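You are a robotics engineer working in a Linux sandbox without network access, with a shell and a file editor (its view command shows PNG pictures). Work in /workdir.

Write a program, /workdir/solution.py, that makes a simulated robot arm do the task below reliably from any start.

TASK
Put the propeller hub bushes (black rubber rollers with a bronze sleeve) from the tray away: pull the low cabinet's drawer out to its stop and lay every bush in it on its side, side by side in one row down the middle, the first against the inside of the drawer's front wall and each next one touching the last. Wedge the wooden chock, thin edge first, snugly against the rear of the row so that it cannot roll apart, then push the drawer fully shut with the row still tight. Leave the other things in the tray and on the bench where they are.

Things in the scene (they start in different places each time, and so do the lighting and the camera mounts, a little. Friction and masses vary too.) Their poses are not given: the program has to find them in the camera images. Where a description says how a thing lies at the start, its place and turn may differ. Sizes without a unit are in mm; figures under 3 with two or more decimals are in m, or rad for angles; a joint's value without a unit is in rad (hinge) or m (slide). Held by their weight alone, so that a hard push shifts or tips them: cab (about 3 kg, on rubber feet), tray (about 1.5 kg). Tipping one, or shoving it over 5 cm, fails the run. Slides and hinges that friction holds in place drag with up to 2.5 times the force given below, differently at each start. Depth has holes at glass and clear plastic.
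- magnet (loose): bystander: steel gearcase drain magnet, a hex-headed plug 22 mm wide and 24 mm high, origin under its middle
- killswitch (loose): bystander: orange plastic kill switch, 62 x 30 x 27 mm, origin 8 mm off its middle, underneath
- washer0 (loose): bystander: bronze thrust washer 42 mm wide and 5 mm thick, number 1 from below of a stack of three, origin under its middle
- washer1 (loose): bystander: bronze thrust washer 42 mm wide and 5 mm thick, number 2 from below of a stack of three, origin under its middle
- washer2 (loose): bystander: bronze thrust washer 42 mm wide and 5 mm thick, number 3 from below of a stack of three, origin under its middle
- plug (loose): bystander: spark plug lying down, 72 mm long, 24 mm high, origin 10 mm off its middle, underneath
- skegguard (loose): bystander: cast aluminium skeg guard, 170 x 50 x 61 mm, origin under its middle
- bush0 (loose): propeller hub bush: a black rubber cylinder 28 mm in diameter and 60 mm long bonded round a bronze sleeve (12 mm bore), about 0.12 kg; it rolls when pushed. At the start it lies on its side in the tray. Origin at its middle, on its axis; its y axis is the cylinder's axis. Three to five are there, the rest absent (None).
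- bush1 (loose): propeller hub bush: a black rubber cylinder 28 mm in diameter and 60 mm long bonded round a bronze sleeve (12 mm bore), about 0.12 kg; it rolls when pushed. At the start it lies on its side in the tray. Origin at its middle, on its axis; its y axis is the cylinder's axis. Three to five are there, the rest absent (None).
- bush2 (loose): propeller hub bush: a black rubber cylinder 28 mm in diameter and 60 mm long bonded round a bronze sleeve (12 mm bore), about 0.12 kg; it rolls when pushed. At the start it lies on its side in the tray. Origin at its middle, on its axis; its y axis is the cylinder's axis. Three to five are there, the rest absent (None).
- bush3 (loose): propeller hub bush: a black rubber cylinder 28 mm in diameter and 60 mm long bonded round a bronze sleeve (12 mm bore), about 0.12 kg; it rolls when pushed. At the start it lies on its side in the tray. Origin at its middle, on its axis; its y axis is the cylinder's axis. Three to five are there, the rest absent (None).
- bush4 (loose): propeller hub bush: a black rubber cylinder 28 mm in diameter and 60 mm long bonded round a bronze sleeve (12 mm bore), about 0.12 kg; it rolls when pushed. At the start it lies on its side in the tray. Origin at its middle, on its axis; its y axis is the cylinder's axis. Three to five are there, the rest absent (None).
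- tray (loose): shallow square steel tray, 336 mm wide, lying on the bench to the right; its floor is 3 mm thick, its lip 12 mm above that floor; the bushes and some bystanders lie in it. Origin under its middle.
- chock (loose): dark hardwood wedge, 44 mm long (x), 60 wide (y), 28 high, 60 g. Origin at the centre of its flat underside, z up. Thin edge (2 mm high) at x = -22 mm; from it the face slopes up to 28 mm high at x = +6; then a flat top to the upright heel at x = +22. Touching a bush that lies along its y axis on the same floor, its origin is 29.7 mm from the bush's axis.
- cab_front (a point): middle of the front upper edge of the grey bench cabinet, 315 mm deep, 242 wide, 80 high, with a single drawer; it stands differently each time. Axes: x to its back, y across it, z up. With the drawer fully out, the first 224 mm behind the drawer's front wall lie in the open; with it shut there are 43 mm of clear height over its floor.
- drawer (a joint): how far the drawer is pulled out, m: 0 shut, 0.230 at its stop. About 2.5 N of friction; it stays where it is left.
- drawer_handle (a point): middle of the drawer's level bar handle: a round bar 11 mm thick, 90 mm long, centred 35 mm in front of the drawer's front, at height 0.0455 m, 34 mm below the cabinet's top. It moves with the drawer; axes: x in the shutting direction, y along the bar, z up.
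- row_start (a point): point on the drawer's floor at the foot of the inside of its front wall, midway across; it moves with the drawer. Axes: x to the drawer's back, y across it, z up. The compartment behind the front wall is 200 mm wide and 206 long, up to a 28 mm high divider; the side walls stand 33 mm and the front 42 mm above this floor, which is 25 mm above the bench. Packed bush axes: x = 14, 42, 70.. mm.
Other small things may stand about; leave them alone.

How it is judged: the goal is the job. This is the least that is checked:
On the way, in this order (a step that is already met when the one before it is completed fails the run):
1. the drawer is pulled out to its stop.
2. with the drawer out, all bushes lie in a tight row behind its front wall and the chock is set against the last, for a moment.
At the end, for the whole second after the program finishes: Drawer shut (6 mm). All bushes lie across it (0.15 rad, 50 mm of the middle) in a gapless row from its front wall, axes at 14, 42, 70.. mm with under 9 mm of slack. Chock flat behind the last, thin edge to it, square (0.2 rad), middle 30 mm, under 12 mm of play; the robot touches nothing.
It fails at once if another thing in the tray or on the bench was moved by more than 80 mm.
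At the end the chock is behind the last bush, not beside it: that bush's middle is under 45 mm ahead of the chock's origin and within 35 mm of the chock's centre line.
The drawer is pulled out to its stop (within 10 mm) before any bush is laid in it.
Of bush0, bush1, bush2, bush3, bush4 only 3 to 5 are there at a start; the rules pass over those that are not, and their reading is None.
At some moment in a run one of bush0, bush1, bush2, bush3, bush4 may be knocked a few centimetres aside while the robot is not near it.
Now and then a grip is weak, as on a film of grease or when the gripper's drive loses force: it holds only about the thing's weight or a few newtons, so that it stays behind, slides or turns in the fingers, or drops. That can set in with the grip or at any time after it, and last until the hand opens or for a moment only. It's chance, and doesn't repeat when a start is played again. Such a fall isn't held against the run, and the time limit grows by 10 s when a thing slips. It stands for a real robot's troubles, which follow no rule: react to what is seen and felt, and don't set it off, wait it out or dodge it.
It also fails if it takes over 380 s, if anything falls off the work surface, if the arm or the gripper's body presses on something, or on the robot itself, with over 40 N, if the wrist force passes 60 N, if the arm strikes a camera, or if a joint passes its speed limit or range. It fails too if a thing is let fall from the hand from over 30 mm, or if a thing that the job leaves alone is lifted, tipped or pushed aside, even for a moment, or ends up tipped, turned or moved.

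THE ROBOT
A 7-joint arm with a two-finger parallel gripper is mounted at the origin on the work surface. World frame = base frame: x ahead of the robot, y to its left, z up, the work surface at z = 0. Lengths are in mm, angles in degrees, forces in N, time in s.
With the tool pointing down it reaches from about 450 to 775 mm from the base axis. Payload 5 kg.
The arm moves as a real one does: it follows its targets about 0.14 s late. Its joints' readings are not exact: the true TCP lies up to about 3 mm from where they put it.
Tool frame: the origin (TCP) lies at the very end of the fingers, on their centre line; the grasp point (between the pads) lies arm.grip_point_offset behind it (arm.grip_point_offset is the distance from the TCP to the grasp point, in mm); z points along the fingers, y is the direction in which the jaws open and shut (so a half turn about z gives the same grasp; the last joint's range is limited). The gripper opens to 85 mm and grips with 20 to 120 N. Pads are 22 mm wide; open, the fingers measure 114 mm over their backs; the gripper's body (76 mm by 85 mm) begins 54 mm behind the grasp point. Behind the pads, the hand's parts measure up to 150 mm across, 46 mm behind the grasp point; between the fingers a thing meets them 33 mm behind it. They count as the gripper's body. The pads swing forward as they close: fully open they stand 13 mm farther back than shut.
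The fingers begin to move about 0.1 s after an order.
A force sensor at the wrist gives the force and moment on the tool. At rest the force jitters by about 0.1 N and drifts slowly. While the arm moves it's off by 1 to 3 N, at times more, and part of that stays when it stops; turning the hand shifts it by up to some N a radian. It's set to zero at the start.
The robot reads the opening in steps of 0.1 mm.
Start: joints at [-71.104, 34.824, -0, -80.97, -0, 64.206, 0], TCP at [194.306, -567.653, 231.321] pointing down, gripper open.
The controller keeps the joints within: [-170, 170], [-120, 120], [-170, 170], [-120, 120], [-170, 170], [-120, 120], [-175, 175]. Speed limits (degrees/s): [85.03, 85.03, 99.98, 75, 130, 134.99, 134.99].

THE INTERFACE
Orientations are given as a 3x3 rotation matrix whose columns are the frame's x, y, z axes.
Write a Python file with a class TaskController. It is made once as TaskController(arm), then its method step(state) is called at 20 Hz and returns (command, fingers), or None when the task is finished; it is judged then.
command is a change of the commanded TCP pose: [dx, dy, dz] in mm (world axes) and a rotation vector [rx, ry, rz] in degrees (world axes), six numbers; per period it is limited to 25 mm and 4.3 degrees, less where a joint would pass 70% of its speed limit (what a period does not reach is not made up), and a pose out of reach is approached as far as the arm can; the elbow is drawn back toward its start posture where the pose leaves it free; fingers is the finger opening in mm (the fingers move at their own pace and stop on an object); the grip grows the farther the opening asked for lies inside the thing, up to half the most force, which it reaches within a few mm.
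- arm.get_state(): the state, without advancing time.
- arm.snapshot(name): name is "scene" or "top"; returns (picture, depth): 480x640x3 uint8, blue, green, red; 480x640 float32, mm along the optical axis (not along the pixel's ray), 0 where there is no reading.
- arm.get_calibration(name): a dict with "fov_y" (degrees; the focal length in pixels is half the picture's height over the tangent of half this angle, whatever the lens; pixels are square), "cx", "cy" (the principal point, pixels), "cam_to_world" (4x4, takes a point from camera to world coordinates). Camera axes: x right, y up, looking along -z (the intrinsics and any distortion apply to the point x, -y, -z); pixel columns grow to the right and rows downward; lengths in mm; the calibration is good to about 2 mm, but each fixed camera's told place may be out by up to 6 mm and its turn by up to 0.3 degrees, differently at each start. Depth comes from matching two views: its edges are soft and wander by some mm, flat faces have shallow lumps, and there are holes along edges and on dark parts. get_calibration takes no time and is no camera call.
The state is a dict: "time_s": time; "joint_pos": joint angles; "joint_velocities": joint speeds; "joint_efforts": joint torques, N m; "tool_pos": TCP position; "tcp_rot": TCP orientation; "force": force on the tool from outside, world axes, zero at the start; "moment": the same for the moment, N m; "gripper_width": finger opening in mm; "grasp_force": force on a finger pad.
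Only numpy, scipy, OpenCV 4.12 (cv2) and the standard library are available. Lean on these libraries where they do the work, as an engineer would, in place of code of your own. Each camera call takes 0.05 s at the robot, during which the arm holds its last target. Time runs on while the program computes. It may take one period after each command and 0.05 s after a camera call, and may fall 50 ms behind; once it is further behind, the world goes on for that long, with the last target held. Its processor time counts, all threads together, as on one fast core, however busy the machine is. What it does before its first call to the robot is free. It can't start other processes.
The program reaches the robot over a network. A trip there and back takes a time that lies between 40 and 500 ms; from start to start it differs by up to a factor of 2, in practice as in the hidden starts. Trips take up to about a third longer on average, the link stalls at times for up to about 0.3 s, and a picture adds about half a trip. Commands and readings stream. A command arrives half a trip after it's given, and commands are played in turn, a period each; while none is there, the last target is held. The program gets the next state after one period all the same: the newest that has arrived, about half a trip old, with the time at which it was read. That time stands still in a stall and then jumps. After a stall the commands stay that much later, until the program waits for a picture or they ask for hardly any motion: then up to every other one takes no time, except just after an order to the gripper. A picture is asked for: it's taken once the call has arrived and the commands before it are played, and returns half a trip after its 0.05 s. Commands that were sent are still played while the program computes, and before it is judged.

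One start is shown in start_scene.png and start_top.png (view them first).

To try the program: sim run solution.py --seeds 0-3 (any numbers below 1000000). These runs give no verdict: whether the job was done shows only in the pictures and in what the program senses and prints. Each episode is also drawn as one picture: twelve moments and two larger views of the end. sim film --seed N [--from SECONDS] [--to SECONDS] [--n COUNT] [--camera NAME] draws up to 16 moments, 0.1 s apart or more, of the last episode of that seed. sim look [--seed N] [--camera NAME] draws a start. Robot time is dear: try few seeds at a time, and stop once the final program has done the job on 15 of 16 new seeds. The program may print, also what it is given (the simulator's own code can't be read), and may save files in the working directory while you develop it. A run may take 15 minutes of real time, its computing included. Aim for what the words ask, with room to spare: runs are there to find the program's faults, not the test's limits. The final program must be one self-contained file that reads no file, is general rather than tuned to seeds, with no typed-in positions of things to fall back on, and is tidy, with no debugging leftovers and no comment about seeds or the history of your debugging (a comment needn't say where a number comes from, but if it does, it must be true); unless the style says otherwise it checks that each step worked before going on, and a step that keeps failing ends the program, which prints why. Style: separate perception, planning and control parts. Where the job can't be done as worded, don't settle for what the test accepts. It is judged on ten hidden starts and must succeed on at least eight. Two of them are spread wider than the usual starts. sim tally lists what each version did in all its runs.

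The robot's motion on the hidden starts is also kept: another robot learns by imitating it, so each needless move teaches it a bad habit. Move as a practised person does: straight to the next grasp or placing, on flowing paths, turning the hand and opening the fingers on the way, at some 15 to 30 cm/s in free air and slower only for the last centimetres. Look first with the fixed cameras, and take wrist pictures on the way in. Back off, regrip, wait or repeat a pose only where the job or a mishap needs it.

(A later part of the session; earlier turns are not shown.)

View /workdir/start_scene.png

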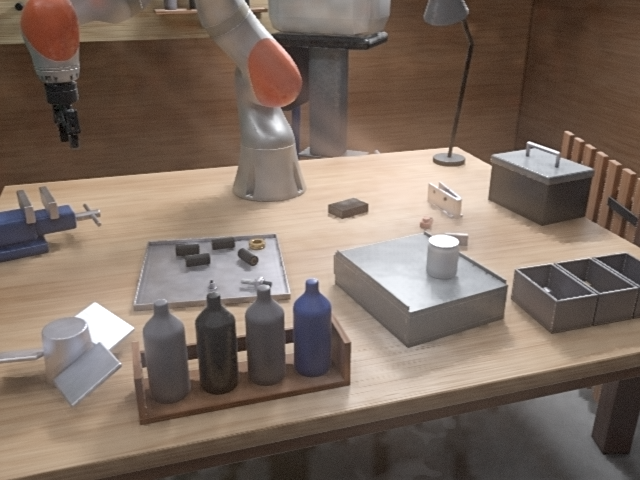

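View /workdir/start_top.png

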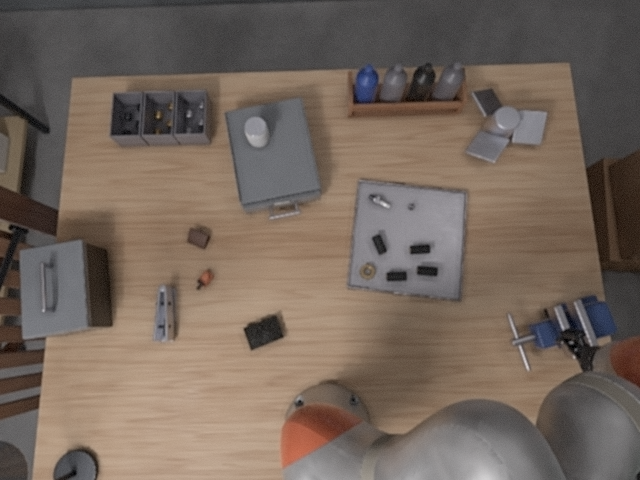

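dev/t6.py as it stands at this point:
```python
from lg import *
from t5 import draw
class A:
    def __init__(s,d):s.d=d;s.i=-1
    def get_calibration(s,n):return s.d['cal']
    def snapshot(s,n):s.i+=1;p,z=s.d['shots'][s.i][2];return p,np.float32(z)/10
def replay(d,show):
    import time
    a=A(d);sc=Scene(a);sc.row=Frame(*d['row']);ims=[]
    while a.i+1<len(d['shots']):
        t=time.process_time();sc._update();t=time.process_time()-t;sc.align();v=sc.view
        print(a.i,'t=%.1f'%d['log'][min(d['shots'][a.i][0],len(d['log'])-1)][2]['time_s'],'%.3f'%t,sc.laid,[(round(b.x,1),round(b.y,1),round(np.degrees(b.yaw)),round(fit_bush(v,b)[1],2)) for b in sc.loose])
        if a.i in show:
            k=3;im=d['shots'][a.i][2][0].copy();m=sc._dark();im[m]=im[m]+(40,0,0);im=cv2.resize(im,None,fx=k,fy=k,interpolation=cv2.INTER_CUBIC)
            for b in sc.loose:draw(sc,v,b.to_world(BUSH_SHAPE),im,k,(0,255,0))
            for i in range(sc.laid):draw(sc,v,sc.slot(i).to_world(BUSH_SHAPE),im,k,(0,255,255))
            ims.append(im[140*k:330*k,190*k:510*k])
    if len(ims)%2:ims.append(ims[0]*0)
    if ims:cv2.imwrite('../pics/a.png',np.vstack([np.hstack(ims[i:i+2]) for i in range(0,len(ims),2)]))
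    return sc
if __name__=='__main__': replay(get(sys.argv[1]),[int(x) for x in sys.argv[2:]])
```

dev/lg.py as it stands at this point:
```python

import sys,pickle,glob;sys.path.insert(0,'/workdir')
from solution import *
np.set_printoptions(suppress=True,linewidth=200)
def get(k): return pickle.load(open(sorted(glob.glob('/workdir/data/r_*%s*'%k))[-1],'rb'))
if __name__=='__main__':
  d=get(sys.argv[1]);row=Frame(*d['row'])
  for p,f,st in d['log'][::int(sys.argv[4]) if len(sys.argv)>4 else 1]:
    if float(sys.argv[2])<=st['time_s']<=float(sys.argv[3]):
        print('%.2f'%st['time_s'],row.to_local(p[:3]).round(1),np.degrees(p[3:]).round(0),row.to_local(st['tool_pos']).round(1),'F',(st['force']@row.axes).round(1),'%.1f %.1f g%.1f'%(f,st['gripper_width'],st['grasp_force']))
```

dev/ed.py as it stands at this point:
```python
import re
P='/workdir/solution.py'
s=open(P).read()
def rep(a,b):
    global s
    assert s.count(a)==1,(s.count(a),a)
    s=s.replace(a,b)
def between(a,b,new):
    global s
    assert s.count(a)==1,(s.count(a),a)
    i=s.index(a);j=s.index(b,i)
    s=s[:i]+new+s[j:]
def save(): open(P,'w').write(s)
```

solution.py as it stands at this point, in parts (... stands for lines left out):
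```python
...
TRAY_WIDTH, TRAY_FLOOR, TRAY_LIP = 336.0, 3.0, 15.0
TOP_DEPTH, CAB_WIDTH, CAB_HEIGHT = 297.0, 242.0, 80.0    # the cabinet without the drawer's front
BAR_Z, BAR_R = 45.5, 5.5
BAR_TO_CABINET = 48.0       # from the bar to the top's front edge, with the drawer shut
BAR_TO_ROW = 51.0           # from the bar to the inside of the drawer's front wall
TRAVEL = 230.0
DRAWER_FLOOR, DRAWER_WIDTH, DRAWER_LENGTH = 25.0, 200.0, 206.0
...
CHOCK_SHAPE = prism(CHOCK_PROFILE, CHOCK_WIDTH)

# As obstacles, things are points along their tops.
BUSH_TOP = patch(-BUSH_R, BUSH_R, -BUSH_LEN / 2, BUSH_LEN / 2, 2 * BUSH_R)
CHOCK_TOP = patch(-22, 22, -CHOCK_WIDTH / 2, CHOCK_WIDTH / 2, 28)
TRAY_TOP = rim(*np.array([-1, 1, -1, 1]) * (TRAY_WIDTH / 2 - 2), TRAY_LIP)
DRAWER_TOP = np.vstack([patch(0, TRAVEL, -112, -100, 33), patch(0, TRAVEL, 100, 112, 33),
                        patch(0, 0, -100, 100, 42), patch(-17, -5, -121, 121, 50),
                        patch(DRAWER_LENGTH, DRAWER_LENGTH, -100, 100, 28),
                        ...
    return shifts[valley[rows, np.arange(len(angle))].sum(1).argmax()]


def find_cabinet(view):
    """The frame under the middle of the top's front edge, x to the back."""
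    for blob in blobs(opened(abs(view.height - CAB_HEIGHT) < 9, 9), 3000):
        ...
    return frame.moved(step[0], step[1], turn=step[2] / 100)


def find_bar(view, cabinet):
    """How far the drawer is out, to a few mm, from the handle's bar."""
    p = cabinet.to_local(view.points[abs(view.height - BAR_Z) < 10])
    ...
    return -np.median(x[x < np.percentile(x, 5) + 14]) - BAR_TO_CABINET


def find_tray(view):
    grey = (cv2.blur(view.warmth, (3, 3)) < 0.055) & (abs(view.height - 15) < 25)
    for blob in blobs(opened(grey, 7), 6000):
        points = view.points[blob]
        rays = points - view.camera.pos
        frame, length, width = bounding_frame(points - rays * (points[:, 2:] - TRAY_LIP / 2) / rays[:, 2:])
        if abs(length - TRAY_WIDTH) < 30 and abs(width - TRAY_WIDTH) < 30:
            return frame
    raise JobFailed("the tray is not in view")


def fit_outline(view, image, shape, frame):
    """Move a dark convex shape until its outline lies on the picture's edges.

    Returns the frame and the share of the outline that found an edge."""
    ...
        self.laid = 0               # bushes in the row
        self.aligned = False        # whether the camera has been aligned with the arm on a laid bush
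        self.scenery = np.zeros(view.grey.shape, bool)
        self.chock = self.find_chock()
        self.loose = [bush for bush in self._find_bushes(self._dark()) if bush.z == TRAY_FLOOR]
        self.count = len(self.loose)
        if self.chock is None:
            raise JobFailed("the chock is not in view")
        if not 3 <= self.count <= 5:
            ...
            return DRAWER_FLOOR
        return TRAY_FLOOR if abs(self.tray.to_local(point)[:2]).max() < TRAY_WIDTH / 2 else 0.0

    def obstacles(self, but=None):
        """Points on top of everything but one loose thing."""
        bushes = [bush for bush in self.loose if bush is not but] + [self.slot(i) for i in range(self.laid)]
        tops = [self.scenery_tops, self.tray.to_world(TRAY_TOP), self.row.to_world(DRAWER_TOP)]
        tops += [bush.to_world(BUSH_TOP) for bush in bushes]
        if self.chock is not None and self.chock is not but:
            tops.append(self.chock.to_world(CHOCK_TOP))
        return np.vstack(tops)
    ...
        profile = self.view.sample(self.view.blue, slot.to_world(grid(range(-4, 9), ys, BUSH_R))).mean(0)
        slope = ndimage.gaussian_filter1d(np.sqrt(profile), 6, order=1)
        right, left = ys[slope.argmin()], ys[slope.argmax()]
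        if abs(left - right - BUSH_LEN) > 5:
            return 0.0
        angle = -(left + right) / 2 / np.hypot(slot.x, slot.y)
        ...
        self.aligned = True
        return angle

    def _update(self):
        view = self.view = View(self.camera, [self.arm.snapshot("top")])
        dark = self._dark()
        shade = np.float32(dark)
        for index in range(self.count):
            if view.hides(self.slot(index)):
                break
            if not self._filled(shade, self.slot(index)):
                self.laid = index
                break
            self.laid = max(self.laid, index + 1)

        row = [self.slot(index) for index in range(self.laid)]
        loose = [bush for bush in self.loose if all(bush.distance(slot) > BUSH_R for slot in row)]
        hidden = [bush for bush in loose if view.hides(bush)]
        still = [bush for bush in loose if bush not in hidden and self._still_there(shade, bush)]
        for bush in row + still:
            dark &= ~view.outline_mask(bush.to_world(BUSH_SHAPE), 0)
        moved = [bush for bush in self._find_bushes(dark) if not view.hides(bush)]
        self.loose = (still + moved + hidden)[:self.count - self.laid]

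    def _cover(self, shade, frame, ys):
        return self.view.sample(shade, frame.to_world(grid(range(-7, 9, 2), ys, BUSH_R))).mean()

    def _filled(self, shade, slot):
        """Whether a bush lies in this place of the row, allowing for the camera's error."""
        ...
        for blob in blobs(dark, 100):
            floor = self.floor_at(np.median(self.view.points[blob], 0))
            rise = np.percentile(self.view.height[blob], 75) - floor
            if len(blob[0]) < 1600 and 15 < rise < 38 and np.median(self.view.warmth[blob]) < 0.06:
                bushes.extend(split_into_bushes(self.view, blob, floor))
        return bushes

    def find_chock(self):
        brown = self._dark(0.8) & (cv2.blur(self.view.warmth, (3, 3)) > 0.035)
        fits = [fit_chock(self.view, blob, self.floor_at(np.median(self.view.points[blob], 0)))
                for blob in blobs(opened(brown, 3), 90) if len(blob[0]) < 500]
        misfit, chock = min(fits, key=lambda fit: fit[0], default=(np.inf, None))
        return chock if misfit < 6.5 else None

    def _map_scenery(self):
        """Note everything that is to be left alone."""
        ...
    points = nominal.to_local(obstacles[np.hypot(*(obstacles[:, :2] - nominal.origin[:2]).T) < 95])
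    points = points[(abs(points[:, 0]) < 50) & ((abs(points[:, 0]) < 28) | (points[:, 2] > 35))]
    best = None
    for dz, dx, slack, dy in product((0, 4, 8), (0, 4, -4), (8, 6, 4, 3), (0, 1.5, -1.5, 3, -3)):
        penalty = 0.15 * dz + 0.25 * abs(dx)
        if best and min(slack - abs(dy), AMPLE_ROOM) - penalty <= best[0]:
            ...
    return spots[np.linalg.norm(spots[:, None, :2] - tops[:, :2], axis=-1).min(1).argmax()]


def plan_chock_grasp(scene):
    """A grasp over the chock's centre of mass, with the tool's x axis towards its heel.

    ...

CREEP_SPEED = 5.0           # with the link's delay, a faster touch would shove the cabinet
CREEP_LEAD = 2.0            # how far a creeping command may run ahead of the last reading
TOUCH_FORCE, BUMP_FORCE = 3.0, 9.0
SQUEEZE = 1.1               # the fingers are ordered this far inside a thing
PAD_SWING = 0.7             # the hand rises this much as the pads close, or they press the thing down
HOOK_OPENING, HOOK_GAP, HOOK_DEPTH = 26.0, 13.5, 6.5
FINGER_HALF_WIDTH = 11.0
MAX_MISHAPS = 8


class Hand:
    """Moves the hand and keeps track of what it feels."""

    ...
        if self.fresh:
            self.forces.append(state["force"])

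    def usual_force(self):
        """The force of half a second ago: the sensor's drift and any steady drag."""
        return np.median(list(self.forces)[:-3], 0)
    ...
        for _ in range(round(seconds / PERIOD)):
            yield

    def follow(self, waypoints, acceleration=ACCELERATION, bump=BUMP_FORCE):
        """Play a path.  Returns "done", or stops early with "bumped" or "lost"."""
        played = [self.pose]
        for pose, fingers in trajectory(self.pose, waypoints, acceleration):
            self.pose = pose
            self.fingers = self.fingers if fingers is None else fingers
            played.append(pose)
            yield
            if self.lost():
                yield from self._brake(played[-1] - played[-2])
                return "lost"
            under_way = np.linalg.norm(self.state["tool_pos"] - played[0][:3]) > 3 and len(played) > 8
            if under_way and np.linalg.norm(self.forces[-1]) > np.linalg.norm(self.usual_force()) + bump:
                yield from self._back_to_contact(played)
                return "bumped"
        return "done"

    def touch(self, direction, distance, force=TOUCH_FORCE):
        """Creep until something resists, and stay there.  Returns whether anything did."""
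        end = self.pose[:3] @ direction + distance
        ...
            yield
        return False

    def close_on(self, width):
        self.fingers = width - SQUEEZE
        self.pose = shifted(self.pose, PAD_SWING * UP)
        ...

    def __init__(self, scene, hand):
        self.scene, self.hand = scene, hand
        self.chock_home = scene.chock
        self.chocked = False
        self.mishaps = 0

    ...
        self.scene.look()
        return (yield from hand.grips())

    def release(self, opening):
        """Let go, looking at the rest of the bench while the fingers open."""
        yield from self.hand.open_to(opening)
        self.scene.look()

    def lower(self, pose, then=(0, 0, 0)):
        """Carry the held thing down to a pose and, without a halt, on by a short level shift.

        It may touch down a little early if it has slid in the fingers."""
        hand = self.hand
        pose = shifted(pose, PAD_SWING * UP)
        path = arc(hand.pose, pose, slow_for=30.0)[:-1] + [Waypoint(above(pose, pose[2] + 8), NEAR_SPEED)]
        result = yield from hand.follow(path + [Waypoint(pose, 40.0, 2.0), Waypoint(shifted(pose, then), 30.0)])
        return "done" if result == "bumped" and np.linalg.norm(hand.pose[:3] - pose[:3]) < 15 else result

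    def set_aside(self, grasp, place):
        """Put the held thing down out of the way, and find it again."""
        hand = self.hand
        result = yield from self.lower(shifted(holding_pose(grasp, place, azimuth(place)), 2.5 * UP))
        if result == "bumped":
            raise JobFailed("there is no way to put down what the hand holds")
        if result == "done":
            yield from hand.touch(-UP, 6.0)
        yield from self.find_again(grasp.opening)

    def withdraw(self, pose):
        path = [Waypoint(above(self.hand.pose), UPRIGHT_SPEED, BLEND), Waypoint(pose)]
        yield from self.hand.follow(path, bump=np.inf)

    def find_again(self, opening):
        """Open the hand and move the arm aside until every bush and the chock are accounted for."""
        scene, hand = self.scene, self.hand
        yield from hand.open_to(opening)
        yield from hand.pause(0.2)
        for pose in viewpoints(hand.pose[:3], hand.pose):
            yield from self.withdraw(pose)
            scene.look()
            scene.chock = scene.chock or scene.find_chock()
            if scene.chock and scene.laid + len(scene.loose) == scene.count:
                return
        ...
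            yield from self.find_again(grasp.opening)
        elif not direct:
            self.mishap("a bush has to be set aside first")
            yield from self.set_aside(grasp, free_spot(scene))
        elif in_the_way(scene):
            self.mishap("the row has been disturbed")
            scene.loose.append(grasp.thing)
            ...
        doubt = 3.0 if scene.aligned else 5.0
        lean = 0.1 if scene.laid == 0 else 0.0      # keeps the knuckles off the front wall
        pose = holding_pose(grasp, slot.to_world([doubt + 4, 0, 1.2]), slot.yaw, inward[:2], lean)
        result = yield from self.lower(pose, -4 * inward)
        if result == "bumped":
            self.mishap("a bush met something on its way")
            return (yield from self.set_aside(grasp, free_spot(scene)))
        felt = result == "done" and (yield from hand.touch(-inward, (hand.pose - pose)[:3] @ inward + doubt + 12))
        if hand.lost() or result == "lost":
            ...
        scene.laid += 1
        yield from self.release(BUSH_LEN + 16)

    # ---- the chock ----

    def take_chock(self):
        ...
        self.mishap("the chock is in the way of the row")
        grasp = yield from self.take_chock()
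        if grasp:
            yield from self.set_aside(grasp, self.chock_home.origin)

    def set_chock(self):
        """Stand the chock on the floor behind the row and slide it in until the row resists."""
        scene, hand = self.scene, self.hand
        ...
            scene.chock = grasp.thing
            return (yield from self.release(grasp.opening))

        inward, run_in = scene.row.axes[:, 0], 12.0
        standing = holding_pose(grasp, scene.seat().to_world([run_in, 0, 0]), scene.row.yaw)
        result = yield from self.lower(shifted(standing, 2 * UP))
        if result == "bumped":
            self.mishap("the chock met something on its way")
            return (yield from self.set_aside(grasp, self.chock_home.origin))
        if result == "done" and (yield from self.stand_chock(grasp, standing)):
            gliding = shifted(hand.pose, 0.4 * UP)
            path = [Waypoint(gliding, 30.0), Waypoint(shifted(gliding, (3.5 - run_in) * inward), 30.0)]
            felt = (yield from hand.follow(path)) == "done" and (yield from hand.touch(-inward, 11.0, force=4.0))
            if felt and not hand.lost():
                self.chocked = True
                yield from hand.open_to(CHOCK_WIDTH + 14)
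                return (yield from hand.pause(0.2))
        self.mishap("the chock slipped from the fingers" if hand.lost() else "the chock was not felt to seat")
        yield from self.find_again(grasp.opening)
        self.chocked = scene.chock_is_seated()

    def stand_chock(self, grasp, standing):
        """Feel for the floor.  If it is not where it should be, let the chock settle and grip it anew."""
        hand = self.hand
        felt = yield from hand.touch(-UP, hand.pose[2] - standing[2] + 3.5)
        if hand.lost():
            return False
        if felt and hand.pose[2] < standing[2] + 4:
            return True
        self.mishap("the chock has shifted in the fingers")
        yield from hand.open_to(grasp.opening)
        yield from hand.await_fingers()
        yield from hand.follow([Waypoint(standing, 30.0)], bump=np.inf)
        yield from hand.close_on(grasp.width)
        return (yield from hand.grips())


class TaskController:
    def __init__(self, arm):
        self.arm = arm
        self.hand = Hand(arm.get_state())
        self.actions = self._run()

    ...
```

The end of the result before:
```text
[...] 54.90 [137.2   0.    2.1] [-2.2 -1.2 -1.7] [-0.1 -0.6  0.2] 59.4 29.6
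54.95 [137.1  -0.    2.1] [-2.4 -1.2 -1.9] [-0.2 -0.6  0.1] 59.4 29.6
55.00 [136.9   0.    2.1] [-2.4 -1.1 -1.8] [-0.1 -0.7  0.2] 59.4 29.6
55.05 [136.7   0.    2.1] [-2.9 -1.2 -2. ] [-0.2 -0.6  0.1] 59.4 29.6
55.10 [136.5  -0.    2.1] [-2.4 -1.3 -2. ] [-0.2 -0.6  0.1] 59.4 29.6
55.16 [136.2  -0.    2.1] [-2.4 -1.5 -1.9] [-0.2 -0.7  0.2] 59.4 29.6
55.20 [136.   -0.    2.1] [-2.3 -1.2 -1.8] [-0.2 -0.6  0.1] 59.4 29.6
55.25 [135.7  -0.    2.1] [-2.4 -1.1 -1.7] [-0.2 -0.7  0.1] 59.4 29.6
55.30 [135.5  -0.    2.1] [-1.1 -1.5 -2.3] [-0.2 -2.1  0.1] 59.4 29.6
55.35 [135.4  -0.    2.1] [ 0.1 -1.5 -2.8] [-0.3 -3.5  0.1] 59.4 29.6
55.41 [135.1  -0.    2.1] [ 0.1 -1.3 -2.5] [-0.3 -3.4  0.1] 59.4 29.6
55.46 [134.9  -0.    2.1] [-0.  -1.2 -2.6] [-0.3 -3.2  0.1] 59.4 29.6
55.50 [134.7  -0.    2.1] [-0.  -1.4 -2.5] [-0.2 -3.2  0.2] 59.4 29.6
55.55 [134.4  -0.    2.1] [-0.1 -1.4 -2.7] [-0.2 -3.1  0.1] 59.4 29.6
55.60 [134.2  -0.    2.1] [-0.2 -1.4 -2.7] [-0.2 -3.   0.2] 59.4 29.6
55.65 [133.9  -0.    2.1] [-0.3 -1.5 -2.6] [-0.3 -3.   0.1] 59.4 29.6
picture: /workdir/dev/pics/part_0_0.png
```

```bash
cd /workdir/dev; cat > t8.py <<'E'
from t6 import *
def rows(key,pr=True):
    d=get(key);a=A(d);sc=Scene(a);sc.row=row=Frame(*d['row']);out=[]
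    while a.i+1<len(d['shots']):
        sc._update();sc.align();v=sc.view
        if sc.laid and not v.hides(sc.slot(0)) and not v.hides(sc.slot(sc.laid-1)):
            xs=np.arange(-62,-40,.25);p=v.sample(v.warmth,row.to_world(grid(xs,np.arange(-25,26,1.),20.5))).mean(1)
            bar=xs[ndimage.gaussian_filter1d(p,10).argmin()]+51
            xs=np.arange(-12,12,.25);r=[]
            for ys in(np.arange(-24,-8,1.),np.arange(8,24,1.)):
                p=v.sample(v.blue,row.to_world(grid(xs+28*sc.laid,ys,14))).mean(1);r.append(float(xs[ndimage.gaussian_filter1d(np.sqrt(p),6,order=1).argmax()]))
            out.append('n%d bar %.1f rear %.1f %.1f'%(sc.laid,bar,r[0],r[1]))
    print(key,' | '.join(out))
if __name__=='__main__':
  for k in sys.argv[1:]:rows(k)
E
python3 t8.py 777324 767425; python3 lg.py 777324 15.6 17; echo;  python3 lg.py 777324 45.3 46.7; cd ..;  sim film --seed 0 --from 49.2 --to 52.4 --n 4 --camera scene
```

View /workdir/dev/pics/part_0_0.png

```text
777324 n1 bar -3.5 rear -1.5 -1.2 | n2 bar -3.8 rear 1.0 0.5 | n2 bar -3.8 rear 0.8 0.5 | n3 bar -3.8 rear 0.5 0.2 | n4 bar -3.8 rear 0.5 -0.2
767425 n1 bar -2.0 rear -0.8 -0.5 | n2 bar -2.0 rear -1.0 -0.8 | n3 bar -2.2 rear 0.5 0.5 | n4 bar -2.2 rear 1.0 1.0 | n3 bar -2.2 rear 0.2 -10.0 | n3 bar -2.2 rear 0.0 -8.8 | n3 bar -2.2 rear 1.0 -9.0 | n3 bar -2.2 rear 0.2 -9.5
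15.62 [17.7  0.   2.8] [6. 6. 1.] [19.4  0.   2.7] F [-3.  -1.5 -0.8] 58.9 59.4 g27.9
15.68 [17.4  0.   2.8] [6. 6. 1.] [19.2 -0.   2.7] F [-3.  -1.5 -1. ] 58.9 59.4 g27.9
15.72 [17.2  0.   2.8] [6. 6. 1.] [19.   0.   2.7] F [-3.1 -1.3 -0.8] 58.9 59.4 g27.9
15.77 [16.9  0.   2.8] [6. 6. 1.] [18.8 -0.   2.7] F [-3.1 -1.4 -0.9] 58.9 59.4 g27.9
15.82 [16.7  0.   2.8] [6. 6. 1.] [18.5 -0.   2.7] F [-3.2 -1.3 -0.9] 58.9 59.4 g27.9
15.87 [16.4  0.   2.8] [6. 6. 1.] [18.3 -0.   2.7] F [-3.2 -1.1 -1.1] 58.9 59.4 g27.9
15.93 [16.2  0.   2.8] [6. 6. 1.] [18.  -0.   2.7] F [-3.2 -1.2 -1.2] 58.9 59.4 g27.9
15.97 [15.9  0.   2.8] [6. 6. 1.] [17.8 -0.   2.7] F [-3.2 -1.1 -1.1] 58.9 59.4 g27.9
16.02 [15.7  0.   2.8] [6. 6. 1.] [17.5 -0.   2.7] F [-3.4 -1.3 -1. ] 58.9 59.4 g27.9
16.07 [15.4  0.   2.8] [6. 6. 1.] [17.3 -0.   2.7] F [-3.1 -1.5 -1. ] 58.9 59.4 g27.9
16.12 [15.2  0.   2.8] [6. 6. 1.] [17.  -0.   2.7] F [-3.1 -1.3 -1.1] 58.9 59.4 g27.9
16.17 [14.9  0.   2.8] [6. 6. 1.] [16.8 -0.   2.7] F [-3.4 -1.4 -0.9] 58.9 59.4 g27.9
16.23 [14.7  0.   2.8] [6. 6. 1.] [16.5 -0.   2.7] F [-3.2 -1.3 -1.1] 58.9 59.4 g27.9
16.27 [14.4  0.   2.8] [6. 6. 1.] [16.2 -0.   2.7] F [-3.2 -1.4 -0.9] 58.9 59.4 g27.9
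16.32 [14.2  0.   2.8] [6. 6. 1.] [16.1  0.   2.8] F [-0.7 -1.5 -1.3] 58.9 59.4 g27.9
16.38 [16.1  0.   2.8] [6. 6. 1.] [16.1  0.   2.8] F [ 1.  -1.7 -2.1] 76.0 59.4 g27.9
16.42 [16.1  0.   2.8] [6. 6. 1.] [16.  -0.   2.8] F [ 2.7 -1.9 -2.5] 76.0 59.4 g27.9
16.47 [16.1  0.   3.6] [6. 6. 1.] [16.  -0.   2.8] F [ 4.6 -1.7 -3.3] 76.0 59.4 g28.0
16.86 [16.4  0.   6.2] [6. 6. 1.] [15.9  0.   2.8] F [-3.2 -1.3  0.3] 76.0 76.0 g0.0
16.91 [16.8  0.  10.5] [6. 6. 1.] [16.   0.   2.8] F [-3.2 -1.3  0.3] 76.0 76.0 g0.0
16.96 [17.4  0.  16.5] [6. 6. 1.] [16.   0.   2.8] F [-3.4 -1.3  0.2] 76.0 76.0 g0.0

45.30 [107.    0.    5.4] [6. 0. 0.] [106.8  -0.7  35.2] F [-3.9 -0.4 -2.6] 58.9 59.4 g28.2
45.35 [106.6   0.    3.6] [6. 0. 0.] [106.8  -0.4  30.9] F [-3.  -1.6 -1.6] 58.9 59.4 g28.2
45.41 [105.3  -0.    2.9] [6. 0. 0.] [106.9  -0.2  26.4] F [-3.1 -1.  -1.9] 58.9 59.4 g28.2
45.46 [103.8   0.    2.9] [6. 0. 0.] [106.9  -0.1  22.8] F [-3.7 -1.3 -1.8] 58.9 59.4 g28.2
45.50 [103.    0.    2.9] [6. 0. 0.] [106.9  -0.1  19.8] F [-3.7 -2.1 -1.5] 58.9 59.4 g28.2
45.56 [103.    0.    2.9] [6. 0. 0.] [106.9  -0.   15.9] F [-3.9 -2.2 -2. ] 58.9 59.4 g28.2
45.60 [103.    0.    2.9] [6. 0. 0.] [106.9  -0.   13.4] F [-3.4 -1.3 -2.2] 58.9 59.4 g28.2
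45.65 [103.    0.    2.9] [6. 0. 0.] [106.9  -0.   10.9] F [-3.3 -0.9 -2.1] 58.9 59.4 g28.2
45.71 [103.    0.    2.9] [6. 0. 0.] [106.9  -0.    8.3] F [-3.5 -1.  -1.3] 58.9 59.4 g28.2
45.76 [103.    0.    2.9] [6. 0. 0.] [106.7  -0.    6.3] F [-3.2 -0.9 -1.7] 58.9 59.4 g28.2
45.81 [103.    0.    2.9] [6. 0. 0.] [106.1  -0.    4.8] F [-3.1 -1.5 -1.7] 58.9 59.4 g28.2
45.86 [103.    0.    2.9] [6. 0. 0.] [105.1  -0.    3.8] F [-3.3 -1.4 -1.9] 58.9 59.4 g28.2
45.90 [102.8   0.    2.9] [6. 0. 0.] [104.4  -0.    3.5] F [-2.9 -1.6 -1.6] 58.9 59.4 g28.2
45.95 [102.5   0.    2.9] [6. 0. 0.] [103.9   0.    3.2] F [-2.  -1.5 -2.3] 58.9 59.4 g28.2
46.00 [103.7   0.    2.9] [6. 0. 0.] [103.7  -0.    3.1] F [ 1.1 -1.4 -1.3] 76.0 59.4 g28.2
46.06 [103.7   0.    2.9] [6. 0. 0.] [103.6  -0.    3.1] F [ 1.8 -1.4 -0.9] 76.0 59.4 g28.2
46.10 [103.7   0.    3.7] [6. 0. 0.] [103.6  -0.    3.1] F [ 1.9 -1.4 -0.8] 76.0 59.4 g28.2
46.58 [103.7   0.    6.3] [6. 0. 0.] [103.6  -0.    2.9] F [-3.2 -1.2  0.1] 76.0 76.0 g0.0
46.62 [103.7   0.   10.5] [6. 0. 0.] [103.6  -0.    2.9] F [-3.3 -1.5 -0.2] 76.0 76.0 g0.0
46.67 [103.7   0.   16.4] [6. 0. 0.] [103.6  -0.    2.9] F [-3.4 -1.1 -0.1] 76.0 76.0 g0.0
picture: /workdir/pics/part_1_0.png
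```

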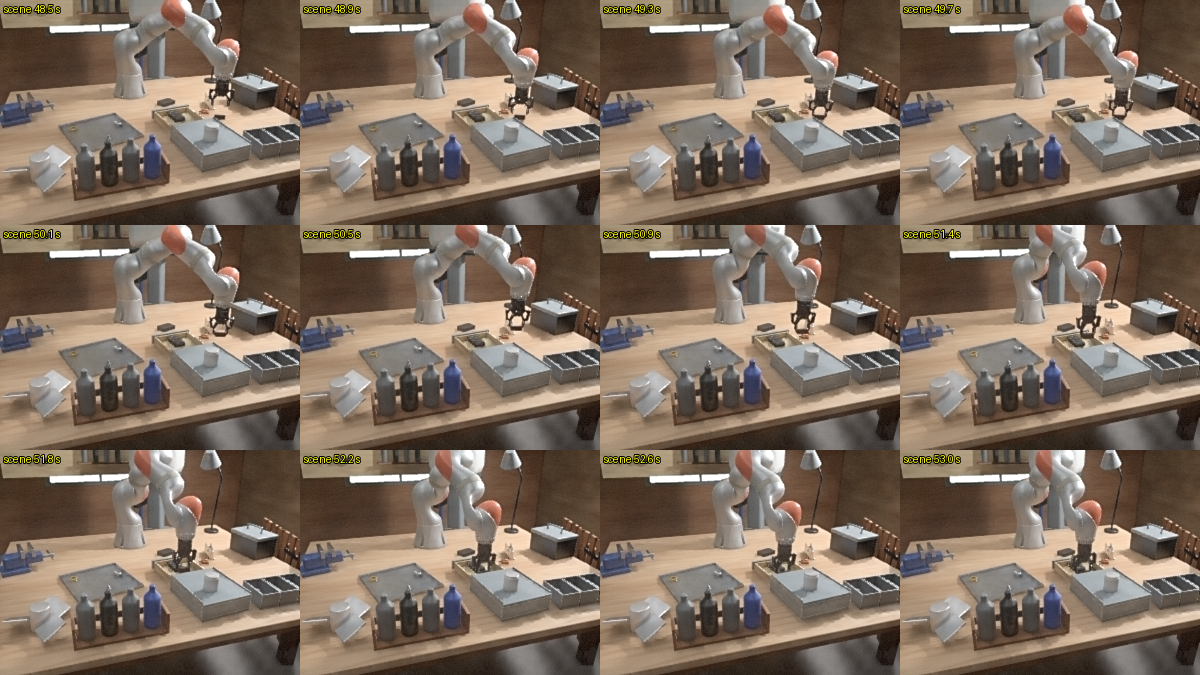

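```bash
cd /workdir/dev; rm -r pics; python3 lg.py 777324 50.0 51.3; python3 - <<'E'
from lg import *
for k in('777324','767425'):
  d=get(k);row=Frame(*d['row']);o=None
  for p,f,st in d['log']:
    g=st['grasp_force']
    if f<60 and (o is None or abs(g-o)>1.5):print('%.1f:%.0f'%(st['time_s'],g),end=' ');o=g
  print()
E
```

```text
50.01 [102.3 255.5  67.5] [-23.   0.   0.] [100.7 264.7   6.7] F [-1.4  0.1 -1. ] 58.9 59.4 g30.0
50.05 [103.5 248.6  73.6] [-22.   0.   0.] [100.8 264.7  13.7] F [-1.2  0.2 -1.1] 58.9 59.4 g30.0
50.10 [105.2 238.9  78. ] [-21.   0.   0.] [100.8 264.7  22.3] F [-0.9  0.7 -0.7] 58.9 59.7 g21.9
50.16 [107.2 226.9  79.9] [-20.   0.   0.] [100.9 264.5  32.6] F [-2.6  0.7 -0.5] 58.9 59.9 g6.5
50.20 [109.5 213.4  80. ] [-18.   0.   0.] [101.  263.9  39.9] F [-2.8  1.  -0.4] 58.9 59.9 g5.3
50.25 [111.8 199.8  80. ] [-17.   0.   0.] [101.3 262.3  48.5] F [-1.9  1.   0. ] 58.9 59.4 g24.4
50.30 [114.1 186.1  80. ] [-15.   0.   0.] [101.7 259.4  56.6] F [-1.8  0.8 -0.8] 58.9 59.4 g25.9
50.36 [116.4 172.4  80. ] [-14.   0.   0.] [102.8 253.9  65. ] F [-3.   1.2  0.1] 58.9 59.4 g25.9
50.40 [118.8 158.7  80. ] [-12.   0.   0.] [103.8 248.5  69.9] F [-1.7  1.   0.7] 58.9 59.4 g25.9
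50.45 [121.1 145.1  80. ] [-11.   0.   0.] [105.2 240.3  74.2] F [-2.4  2.5  0.2] 58.9 59.4 g25.9
50.51 [123.4 131.4  80. ] [-9.  0.  0.] [107.4 228.1  77.2] F [-3.6  1.6 -0.7] 58.9 59.4 g25.9
50.56 [125.7 117.7  80. ] [-8.  0.  0.] [109.4 216.   78.6] F [-2.8  0.5 -0.4] 58.9 59.4 g25.9
50.61 [128. 104.  80.] [-6.  0.  0.] [111.6 203.2  79.2] F [-3.7  2.   0.4] 58.9 59.4 g25.9
50.65 [130.4  90.4  80. ] [-4.  0.  0.] [113.5 192.2  79.5] F [-3.3  1.1 -1.5] 58.9 59.4 g25.9
50.70 [132.7  76.7  80. ] [-3.  0.  0.] [115.8 178.7  79.8] F [-2.6  0.8  0.2] 58.9 59.4 g25.9
50.73 [135.  63.  80.] [-1.  0.  0.] [117.4 169.7  79.8] F [-2.   0.9  1.1] 58.9 59.4 g25.9
50.73 [137.3  49.3  80. ] [0. 0. 0.] [117.4 169.7  79.8] F [-2.   0.9  1.1] 58.9 59.4 g25.9
50.73 [139.6  36.   79.8] [2. 0. 0.] [117.4 169.7  79.8] F [-2.   0.9  1.1] 58.9 59.4 g25.9
50.91 [141.6  24.3  77.5] [3. 0. 0.] [125.3 122.9  80. ] F [-4.  -4.5 -0.3] 58.9 59.4 g25.9
50.95 [143.2  15.   72.9] [4. 0. 0.] [126.5 115.2  80. ] F [-2.8 -4.1 -1.4] 58.9 59.4 g25.9
51.01 [144.3   8.4  66.5] [5. 0. 0.] [127.5 109.   80. ] F [-2.4 -0.2 -0.7] 58.9 59.4 g25.9
51.06 [145.    4.1  58.8] [5. 0. 0.] [128.2 104.   80. ] F [-3.9  2.1 -1.1] 58.9 59.4 g25.9
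51.11 [145.4   1.5  50.4] [6. 0. 0.] [129.5  95.7  80. ] F [-4.5  1.3 -1.3] 58.9 59.4 g25.9
51.16 [145.6   0.4  43. ] [6. 0. 0.] [131.5  84.9  80. ] F [-2.8  0.8 -1.5] 58.9 59.4 g25.9
51.20 [145.7   0.   37.2] [6. 0. 0.] [133.3  74.8  80. ] F [-1.9 -1.  -0. ] 58.9 59.4 g25.9
51.25 [145.7   0.   33.2] [6. 0. 0.] [135.5  62.   80. ] F [-2.5 -0.9  0.3] 58.9 59.4 g25.9
51.30 [145.7  -0.   29.7] [6. 0. 0.] [137.8  49.2  79.5] F [-2.4 -2.4  3.1] 58.9 59.4 g25.9
0.0:0 5.5:2 8.5:4 8.9:0 12.0:27 19.5:0 19.9:28 26.4:0 26.8:28 27.1:6 27.6:4 27.7:0 33.9:28 41.7:0 42.1:28 48.9:0 49.4:30 50.1:22 50.2:6 50.2:24 50.3:26 52.2:29 53.1:0 53.7:25 53.8:29 
0.0:0 5.4:2 5.7:3 8.7:5 9.1:0 11.8:28 18.7:0 19.2:27 25.8:0 26.3:27 34.2:0 34.7:28 43.1:0 43.6:27 50.2:0 50.7:30
```

```bash
cd /workdir/dev; python3 - <<'E'
from ed import *
rep("BAR_TO_CABINET = 48.0","BAR_TO_CABINET = 47.0")
rep("BAR_TO_ROW = 51.0","BAR_TO_ROW = 53.0")
rep("BUSH_TOP = patch(-BUSH_R, BUSH_R, -BUSH_LEN / 2, BUSH_LEN / 2, 2 * BUSH_R)",
"""BUSH_TOP = np.vstack([patch(x, x, 1 - BUSH_LEN / 2, BUSH_LEN / 2 - 1, BUSH_R + np.sqrt(BUSH_R ** 2 - x ** 2))
                      for x in np.linspace(1 - BUSH_R, BUSH_R - 1, 9)])""")
between("DRAWER_TOP =","\n\n\n# ====","""DRAWER_TOP = np.vstack([patch(0, TRAVEL, -108, -100, 33), patch(0, TRAVEL, 100, 108, 33),     # side walls
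                        patch(-18, 0, -121, 121, 42), patch(DRAWER_LENGTH, DRAWER_LENGTH + 6, -100, 100, 28),
                        patch(-BAR_TO_ROW - BAR_R, -18, -45, 45, BAR_Z + BAR_R - DRAWER_FLOOR)])""")
between("def find_cabinet","def find_bar",'''def fit_edges(view, frame, edges, order):
    """Move a frame until its straight edges lie on steps (order 1) or ridges (order 0) in images.

    An edge is (points along it, outward normal, image)."""
    offsets = np.arange(-14, 14.1, 0.5)
    design, gaps = [], []
    for points, (nx, ny), image in edges:
        points = points.reshape(-1, 3)
        profile = view.sample(image, frame.to_world(points[:, None] + offsets[:, None] * (nx, ny, 0)))
        gaps.extend(offsets[ndimage.gaussian_filter(profile, (1, 4), order=(0, order)).argmax(1)])
        design.extend((nx, ny, (x * ny - y * nx) / 100, abs(ny)) for x, y, _ in points)
    design, step = np.array(design), np.zeros(4)      # unknowns: shift in x and y, turn, extra width
    for loss in ("soft_l1", "cauchy"):
        step = least_squares(lambda s: design @ s - gaps, step, lambda s: design.copy(), loss=loss).x
    return frame.moved(step[0], step[1], turn=step[2] / 100)


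def find_cabinet(view):
    """The frame under the middle of the top's front edge, x to the back."""
    along, across = np.arange(20, 280, 10.0), np.arange(-105, 106, 7.0)
    edges = [(grid(along, [CAB_WIDTH / 2], CAB_HEIGHT + 6), (0, 1), view.warmth),       # grey against wood
             (grid(along, [-CAB_WIDTH / 2], CAB_HEIGHT + 6), (0, -1), view.warmth),
             (grid([TOP_DEPTH], across, CAB_HEIGHT), (1, 0), view.warmth),
             (grid([0], across, CAB_HEIGHT), (-1, 0), -view.grey)]                      # the gap over the drawer
    for blob in blobs(opened(abs(view.height - CAB_HEIGHT) < 9, 9), 3000):
        frame, length, width = bounding_frame(view.points[blob])
        if abs(length - TOP_DEPTH) < 30 and abs(width - CAB_WIDTH) < 30:
            frame = frame.moved(turn=np.pi * (frame.axes[:, 0] @ frame.origin < 0))
            return fit_edges(view, frame.moved(-TOP_DEPTH / 2), edges, order=1)
    raise JobFailed("the cabinet is not in view")


''')
between("def find_tray","def fit_outline",'''def find_tray(view):
    along, lip = np.arange(-150, 151, 10.0), TRAY_WIDTH / 2 - 2
    edges = [(grid([side * lip], along, TRAY_LIP - 3), (side, 0), view.height) for side in (1, -1)]
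    edges += [(grid(along, [side * lip], TRAY_LIP - 3), (0, side), view.height) for side in (1, -1)]
    grey = (cv2.blur(view.warmth, (3, 3)) < 0.055) & (abs(view.height - 15) < 25)
    for blob in blobs(opened(grey, 7), 6000):
        frame, length, width = bounding_frame(view.points[blob])
        if abs(length - TRAY_WIDTH) < 35 and abs(width - TRAY_WIDTH) < 35:
            return fit_edges(view, frame, edges, order=0)
    raise JobFailed("the tray is not in view")


''')
rep("abs(left - right - BUSH_LEN) > 5","abs(left - right - BUSH_LEN) > 8")
between("    def _update(self):","    def _cover",'''    def _update(self):
        view = self.view = View(self.camera, [self.arm.snapshot("top")])
        dark = self._dark()
        shade = np.float32(dark)
        slots = [self.slot(index) for index in range(self.count)]
        filled = [index < self.laid if view.hides(slot) else self._filled(shade, slot)
                  for index, slot in enumerate(slots)]
        self.laid = (filled + [False]).index(False)

        placed = [slot for slot, full in zip(slots, filled) if full]
        loose = [bush for bush in self.loose if all(bush.distance(slot) > BUSH_R for slot in placed)]
        hidden = [bush for bush in loose if view.hides(bush)]
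        still = [bush for bush in loose if bush not in hidden and self._still_there(shade, bush)]
        moved = self._find_bushes(self._without(dark, placed + still, self.chock))
        moved = [bush for bush in moved if not view.hides(bush)]
        self.loose = (placed[self.laid:] + still + moved + hidden)[:self.count - self.laid]

    def _without(self, mask, bushes, chock=None):
        mask = mask.copy()
        for corners in [b.to_world(BUSH_SHAPE) for b in bushes] + ([chock.to_world(CHOCK_SHAPE)] if chock else []):
            mask &= ~self.view.outline_mask(corners, 0)
        return opened(mask, 3) > 0

''')
rep("np.median(self.view.warmth[blob]) < 0.06:","np.median(self.view.warmth[blob]) < 0.1:")
between("    def find_chock(self):","        misfit, chock",'''    def find_chock(self):
        """The chock, if it stands upright in the last view."""
        dark = self._without(self._dark(0.8), self.bushes())
        fits = [fit_chock(self.view, blob, self.floor_at(np.median(self.view.points[blob], 0)))
                for blob in blobs(opened(dark, 5), 90)
                if len(blob[0]) < 500 and np.median(self.view.warmth[blob]) > 0.035]
''')
rep("""        self.chock = self.find_chock()
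        self.loose = [bush for bush in self._find_bushes(self._dark()) if bush.z == TRAY_FLOOR]
""","""        self.loose = [bush for bush in self._find_bushes(self._dark()) if bush.z == TRAY_FLOOR]
        self.chock = self.find_chock()
""")
between("    def obstacles(self","        if self.chock is not None and",'''    def bushes(self):
        return self.loose + [self.slot(index) for index in range(self.laid)]

    def obstacles(self, but=None):
        """Points on top of everything but one loose thing."""
        tops = [self.scenery_tops, self.tray.to_world(TRAY_TOP), self.row.to_world(DRAWER_TOP)]
        tops += [bush.to_world(BUSH_TOP) for bush in self.bushes() if bush is not but]
''')
rep("(0, 4, -4), (8, 6, 4, 3)","(0, -2, 4, -4), (8, 6, 4, 3)")
between("    if roomy:\n","def plan_chock_grasp",'''    # Nothing can be laid: clear the place in the row first, or else free a bush whose ends are blocked.
    grasps += [plan_bush_grasp(scene, grasp.thing, by_ends=False) for grasp in grasps]
    blocking = in_the_way(scene)
    grasp = max(grasps, key=lambda g: (min(g.room, LEAST_ROOM), g.thing in blocking, g.room))
    if grasp.room < -1:
        raise JobFailed("there is no room for the fingers round any of the remaining bushes")
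    return grasp, grasp.width == BUSH_LEN and not in_the_way(scene, but=grasp.thing)


def plan_parking(scene, grasp, hand_yaw):
    """A clear place in the tray for the held thing, turned so that its ends can be gripped.

    Returns the thing's frame there and the hand's yaw."""
    span = np.arange(-110, 111, 20)
    spots = scene.tray.to_world(grid(span, span, TRAY_FLOOR).reshape(-1, 3))
    spots = spots[abs(np.hypot(*spots[:, :2].T) - 590) < 160]
    tops = scene.obstacles()
    tops = tops[abs(scene.tray.to_local(tops)[:, :2]).max(1) < TRAY_WIDTH / 2]
    spot = spots[np.linalg.norm(spots[:, None, :2] - tops[:, :2], axis=-1).min(1).argmax()]
    places = [(Frame(*spot, grasp.thing.yaw + yaw - grasp.pose[3]), yaw)
              for yaw in azimuth(spot) + np.radians(np.arange(-90, 91, 30))]
    return max(places, key=lambda place: min(hand_clearance(place[0].to_local(tops), 80, BUSH_LEN), AMPLE_ROOM)
               - abs(place[1] - hand_yaw))


''')
rep("MAX_MISHAPS = 8","SENSOR_TO_PADS = 0.185     # m\nMAX_MISHAPS = 12")
rep("TOUCH_FORCE, BUMP_FORCE = 3.0, 9.0","LIGHT_FORCE, TOUCH_FORCE, BUMP_FORCE = 0.7, 2.6, 9.0\nWEAK_GRIP = 14.0            # half the usual force on a pad")
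between("class Hand:","    def usual_force",'''def force_at_pads(state):
    """The sideways part comes from the wrist's moment, which is far steadier than its force."""
    along = state["tcp_rot"][:, 2]
    return np.cross(state["moment"], along) / SENSOR_TO_PADS + along * (state["force"] @ along)


class Hand:
    """Moves the hand and keeps track of what it feels."""

    def __init__(self, state):
        self.state = state
        self.forces = deque([force_at_pads(state)] * 16, maxlen=16)
        self.fresh = True
        self.pose = np.r_[state["tool_pos"], azimuth(state["tcp_rot"][:, 0]), 0, 0]
        self.fingers = state["gripper_width"]
        self.holding = False
        self.slid = False           # the grip has been weak, so the held thing may have shifted

    def sense(self, state):
        self.fresh = state["time_s"] > self.state["time_s"]
        self.state = state
        if self.fresh:
            self.forces.append(force_at_pads(state))
        self.slid = self.holding and (self.slid or state["grasp_force"] < WEAK_GRIP)

''')
rep('''    def follow(self, waypoints, acceleration=ACCELERATION, bump=BUMP_FORCE):
        """Play a path.  Returns "done", or stops early with "bumped" or "lost"."""
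        played = [self.pose]
''','''    def follow(self, waypoints, acceleration=ACCELERATION, bump=BUMP_FORCE):
        """Play a path.  Returns "done", or stops early with "bumped", "lost" or "slid"."""
        played, slid_before = [self.pose], self.slid
''')
rep('''            if self.lost():
                yield from self._brake(played[-1] - played[-2])
                return "lost"
''','''            if self.lost() or self.slid and not slid_before:
                yield from self._brake(played[-1] - played[-2])
                return "lost" if self.lost() else "slid"
''')
between("    def touch(self","    def close_on",'''    def touch(self, direction, distance, free_force=None, give=np.inf):
        """Creep until something resists firmly, and stay there.  Returns whether anything did.

        Something that yields to a light touch is pushed no farther than `give`."""
        end = self.pose[:3] @ direction + distance
        for _ in range(int(4 * distance / CREEP_SPEED / PERIOD) + 20):
            reached, ordered = self.state["tool_pos"] @ direction, self.pose[:3] @ direction
            resistance = ((self.usual_force() if free_force is None else free_force) - self.forces[-1]) @ direction
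            if np.linalg.norm(self.state["tool_pos"] - self.pose[:3]) < 2 * CREEP_LEAD:
                if resistance > TOUCH_FORCE:
                    self.pose = shifted(self.pose, direction * (reached - ordered))
                    return True
                if resistance > LIGHT_FORCE:
                    end = min(end, reached + give)
            if self.lost() or reached > end - 0.7:
                break
            if ordered < min(end, reached + CREEP_LEAD):
                self.pose = shifted(self.pose, direction * CREEP_SPEED * PERIOD)
            yield
        return False

''')
rep("        self.chock_home = scene.chock\n","")
between("    def release(self","    def withdraw",'''    def release(self, opening):
        """Let go, looking at the rest of the bench while the fingers open."""
        yield from self.hand.open_to(opening)
        self.scene.look()

    def lower(self, pose, then=(0, 0, 0), slid_shift=(0, 0, 0)):
        """Carry the held thing down to a pose and, without a halt, on by the short level shift `then`.

        Once the grip has been weak, the thing may hang lower or to one side: it is then brought down
        `slid_shift` away, feeling for the floor.  Returns "done", "bumped" or "lost"."""
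        hand = self.hand
        pose = shifted(pose, PAD_SWING * UP)
        result = "slid"
        if not hand.slid:
            path = arc(hand.pose, pose, slow_for=30.0)[:-1] + [Waypoint(above(pose, pose[2] + 8), NEAR_SPEED)]
            result = yield from hand.follow(path + [Waypoint(pose, 40.0, 2.0), Waypoint(shifted(pose, then), 30.0)])
        if result == "slid":
            hover = shifted(pose, slid_shift + 18 * UP)
            nearby = np.linalg.norm((hand.pose - hover)[:2]) < 25
            result = yield from hand.follow([Waypoint(hover, NEAR_SPEED)] if nearby else arc(hand.pose, hover))
            if result == "done":
                yield from hand.touch(-UP, 21.0)
                hand.pose = shifted(hand.pose, 0.6 * UP)
                yield from hand.pause(0.4)
        if hand.lost():
            return "lost"
        return "done" if result == "bumped" and np.linalg.norm(hand.pose[:3] - pose[:3]) < 10 else result

    def park(self, grasp):
        """Put the held thing down in the tray.  Returns where it lies, or None if that is in doubt."""
        hand = self.hand
        place, yaw = plan_parking(self.scene, grasp, hand.pose[3])
        result = yield from self.lower(holding_pose(grasp, place.origin + UP, yaw))
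        if result == "bumped":
            raise JobFailed("there is no way to put down what the hand holds")
        return place if result == "done" and not hand.slid else None

''')
rep('''            yield from self.set_aside(grasp, free_spot(scene))
        elif''','''            place = yield from self.park(grasp)
            scene.loose += [place] if place else []
            yield from self.release(grasp.opening) if place else self.find_again(grasp.opening)
        elif''')
between("        result = yield from self.lower(pose, -4 * inward)","    # ---- the chock",'''        result = yield from self.lower(pose, -4 * inward, 6 * inward)
        if result == "bumped":
            self.mishap("a bush met something on its way")
            yield from self.park(grasp)
            return (yield from self.find_again(grasp.opening))
        felt = result == "done" and (yield from hand.touch(-inward, (hand.pose - pose)[:3] @ inward + doubt + 11))
        if hand.lost():
            self.mishap("a bush slipped from the fingers")
            return (yield from self.find_again(grasp.opening))
        if not felt:
            self.mishap("a bush was not felt to touch; the next picture of the row decides")
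        scene.laid += 1
        yield from hand.pause(0.15)     # let the pressure off first, or the bush springs back
        yield from self.release(BUSH_LEN + 16)

''')
rep("            yield from self.set_aside(grasp, self.chock_home.origin)\n\n    def set","            yield from self.park(grasp)\n            yield from self.find_again(grasp.opening)\n\n    def set")
between("        inward, run_in = ","class TaskController",'''        inward, run_in = scene.row.axes[:, 0], 12.0
        standing = holding_pose(grasp, scene.seat().to_world([run_in, 0, 0]), scene.row.yaw)
        result = yield from self.lower(shifted(standing, 2.5 * UP), slid_shift=6 * inward)
        if result == "bumped":
            self.mishap("the chock met something on its way")
            yield from self.park(grasp)
            return (yield from self.find_again(grasp.opening))
        free_force, doubt = hand.usual_force(), 11.0 if hand.slid else 4.5
        if result == "done" and (yield from self.stand_chock(grasp, standing)):
            gliding = shifted(hand.pose, 0.4 * UP)
            left = (gliding - standing)[:3] @ inward + run_in
            path = [Waypoint(gliding, 30.0), Waypoint(shifted(gliding, (doubt - left) * inward), 30.0)]
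            result = yield from hand.follow(path)
            if result == "done" and (yield from hand.touch(-inward, doubt + 9, free_force, give=6.0)):
                self.chocked = True
                yield from hand.open_to(CHOCK_WIDTH + 14)
                return (yield from hand.pause(0.2))
        self.mishap("the chock slipped from the fingers" if hand.lost() else "the chock was not felt to seat")
        yield from self.find_again(grasp.opening)
        self.chocked = scene.chock_is_seated()

    def stand_chock(self, grasp, standing):
        """Feel for the floor.  If the chock has shifted in the fingers, let it settle and grip it anew."""
        hand = self.hand
        felt = not hand.slid and (yield from hand.touch(-UP, hand.pose[2] - standing[2] + 3.5))
        if hand.lost():
            return False
        if felt and not hand.slid and hand.pose[2] < standing[2] + 5:
            return True
        self.mishap("the chock has shifted in the fingers")
        yield from hand.open_to(grasp.opening)
        yield from hand.await_fingers()
        yield from hand.follow([Waypoint(shifted(hand.pose, (standing[2] - hand.pose[2]) * UP), 30.0)], bump=np.inf)
        yield from hand.close_on(grasp.width)
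        return (yield from hand.grips())


''')
save()
E
sed -i 's/-48-230+52/-47-230+53/' t5.py; sed -i 's/+51$/+53/' t8.py; python3 t5.py | sed 's/np.float64//g'; python3 t6.py 767425 14 17| sed 's/np.float64//g' | tail -6; cat > t9.py <<'E'
from t6 import *
d=get('767425');a=A(d);sc=Scene(a);sc.row=Frame(*d['row']).moved(2);a.i=13;sc.loose=[];sc._update()
print(sc.laid,[(sc.row.to_local(b.origin).round(),round(np.degrees(b.yaw-sc.row.yaw))) for b in sc.loose])
for b in sc.loose:print(plan_bush_grasp(sc,b).room,plan_bush_grasp(sc,b,False).room)
g,dr=plan_bush_move(sc,np.array([500,300,100,0,0,0.]));print(g,dr,plan_parking(sc,g,g.pose[3]))
a.i=11;sc.loose=[];sc._update();dk=sc._dark();print([(sc.row.to_local(b.origin).round(),round(np.degrees(b.yaw-sc.row.yaw))) for b in sc._find_bushes(dk)])
sc.loose=[sc.slot(i) for i in range(4)];sc.laid=0;print([(plan_bush_grasp(sc,b).room,plan_bush_grasp(sc,b).offset) for b in sc.loose])
E
python3 t9.py
```

```text
0 t 0.51 0.014 cab 714.7 150.2 5.68 out 0.1 4 ['', '', '', '', ''] sup [0.83, 0.78, 0.77, 0.69] chock 561 401 -24
1 t 0.55 0.014 cab 701.1 113.7 16.51 out 0.0 5 ['', '', '', '', '', ''] sup [0.81, 0.85, 0.82, 0.77, 0.7] chock 575 389 -52
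2 t 0.51 0.011 cab 686.0 126.5 8.73 out -0.4 4 ['', '', '', '', ''] sup [0.72, 0.76, 0.68, 0.62] chock 463 398 -31
3 t 0.49 0.011 cab 649.6 103.0 6.77 out 2.5 4 ['', '', '', '', ''] sup [0.74, 0.69, 0.71, 0.74] chock 573 382 34
4 t 0.51 0.008 cab 708.1 143.0 6.51 out 0.7 3 ['', '', '', ''] sup [0.81, 0.81, 0.61] chock 472 396 20
5 t 0.33 0.010 cab 602.4 81.7 12.36 out 2.0 4 ['', '', '', '', ''] sup [0.59, 0.71, 0.73, 0.72] chock 479 397 149
6 t 0.56 0.012 cab 623.9 108.2 8.38 out 0.9 5 ['', '', '', '', '', ''] sup [0.81, 0.9, 0.69, 0.79, 0.85] chock 569 400 159
7 t 0.48 0.008 cab 695.9 46.6 14.67 out 0.9 3 ['', '', '', ((6.0), 76.0, [-6.0, -13.0])] sup [0.52, 0.68, 0.78] chock 405 391 -103
8 t 0.50 0.008 cab 718.1 86.5 14.42 out -0.1 3 ['', '', '', ''] sup [0.71, 0.69, 0.7] chock 582 397 -117
9 t 0.47 0.009 cab 704.6 126.1 10.31 out -0.4 4 ['', '', '', '', ''] sup [0.83, 0.78, 0.89, 0.77] chock 577 406 166
10 t 0.42 0.011 cab 674.6 34.4 7.50 out 0.3 4 ['', '', (6.5, 76.0, [-2.0, -5.0]), '', ''] sup [0.83, 0.73, 0.8, 0.6] chock 563 387 -92
11 t 0.31 0.010 cab 629.7 140.1 5.85 out 2.3 5 ['', '', '', '', '', ''] sup [0.6, 0.9, 0.75, 0.79, 0.72] chock 446 376 23
13 t=47.3 0.021 4 []
14 t=50.3 0.056 3 [((606.3), (85.5), 17, (0.47)), ((564.6), (125.5), 19, (0.34))]
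15 t=50.9 0.026 3 [((606.3), (85.5), 17, (0.42)), ((564.6), (125.5), 19, (0.43))]
16 t=53.9 0.052 3 [((564.6), (125.5), 19, (0.49)), ((606.3), (85.5), 17, (0.43))]
17 t=56.7 0.023 3 [((606.3), (85.5), 17, (0.43)), ((564.6), (125.5), 19, (0.62))]
18 t=56.7 0.027 3 [((606.3), (85.5), 17, (0.45)), ((564.6), (125.5), 19, (0.49))]
3 [(array([126.,  -0.,   0.]), 0), (array([97., 52.,  0.]), 3)]
6.5 6.5
0.9908933336506394 6.5
Grasp(thing=Frame(x=np.float64(608.1956841188992), y=np.float64(86.02247404917844), z=np.float64(25.0), yaw=np.float64(0.2884973268102796)), pose=array([613.94771904,  87.7295459 ,  26.        ,   0.28849733,   0.        ,   0.        ]), opening=76.0, width=60.0, offset=array([ -6.,   0., -13.]), room=6.5) False (Frame(x=np.float64(580.8454051535837), y=np.float64(-342.6537599217494), z=np.float64(3.0), yaw=np.float64(0.5142209486552873)), np.float64(0.5142209486552873))
[(array([96.,  2.,  0.]), -7), (array([65.,  2.,  0.]), -7), (array([36.,  1.,  0.]), -7), (array([12.,  2.,  0.]), -7)]
[(np.float64(1.4077889041590028), array([ -2.,   0., -13.])), (np.float64(3.64005494464022), array([ 0.,  0., -9.])), (np.float64(3.6400549446402155), array([ 0.,  0., -9.])), (6.5, array([ -6.,   0., -13.]))]
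```

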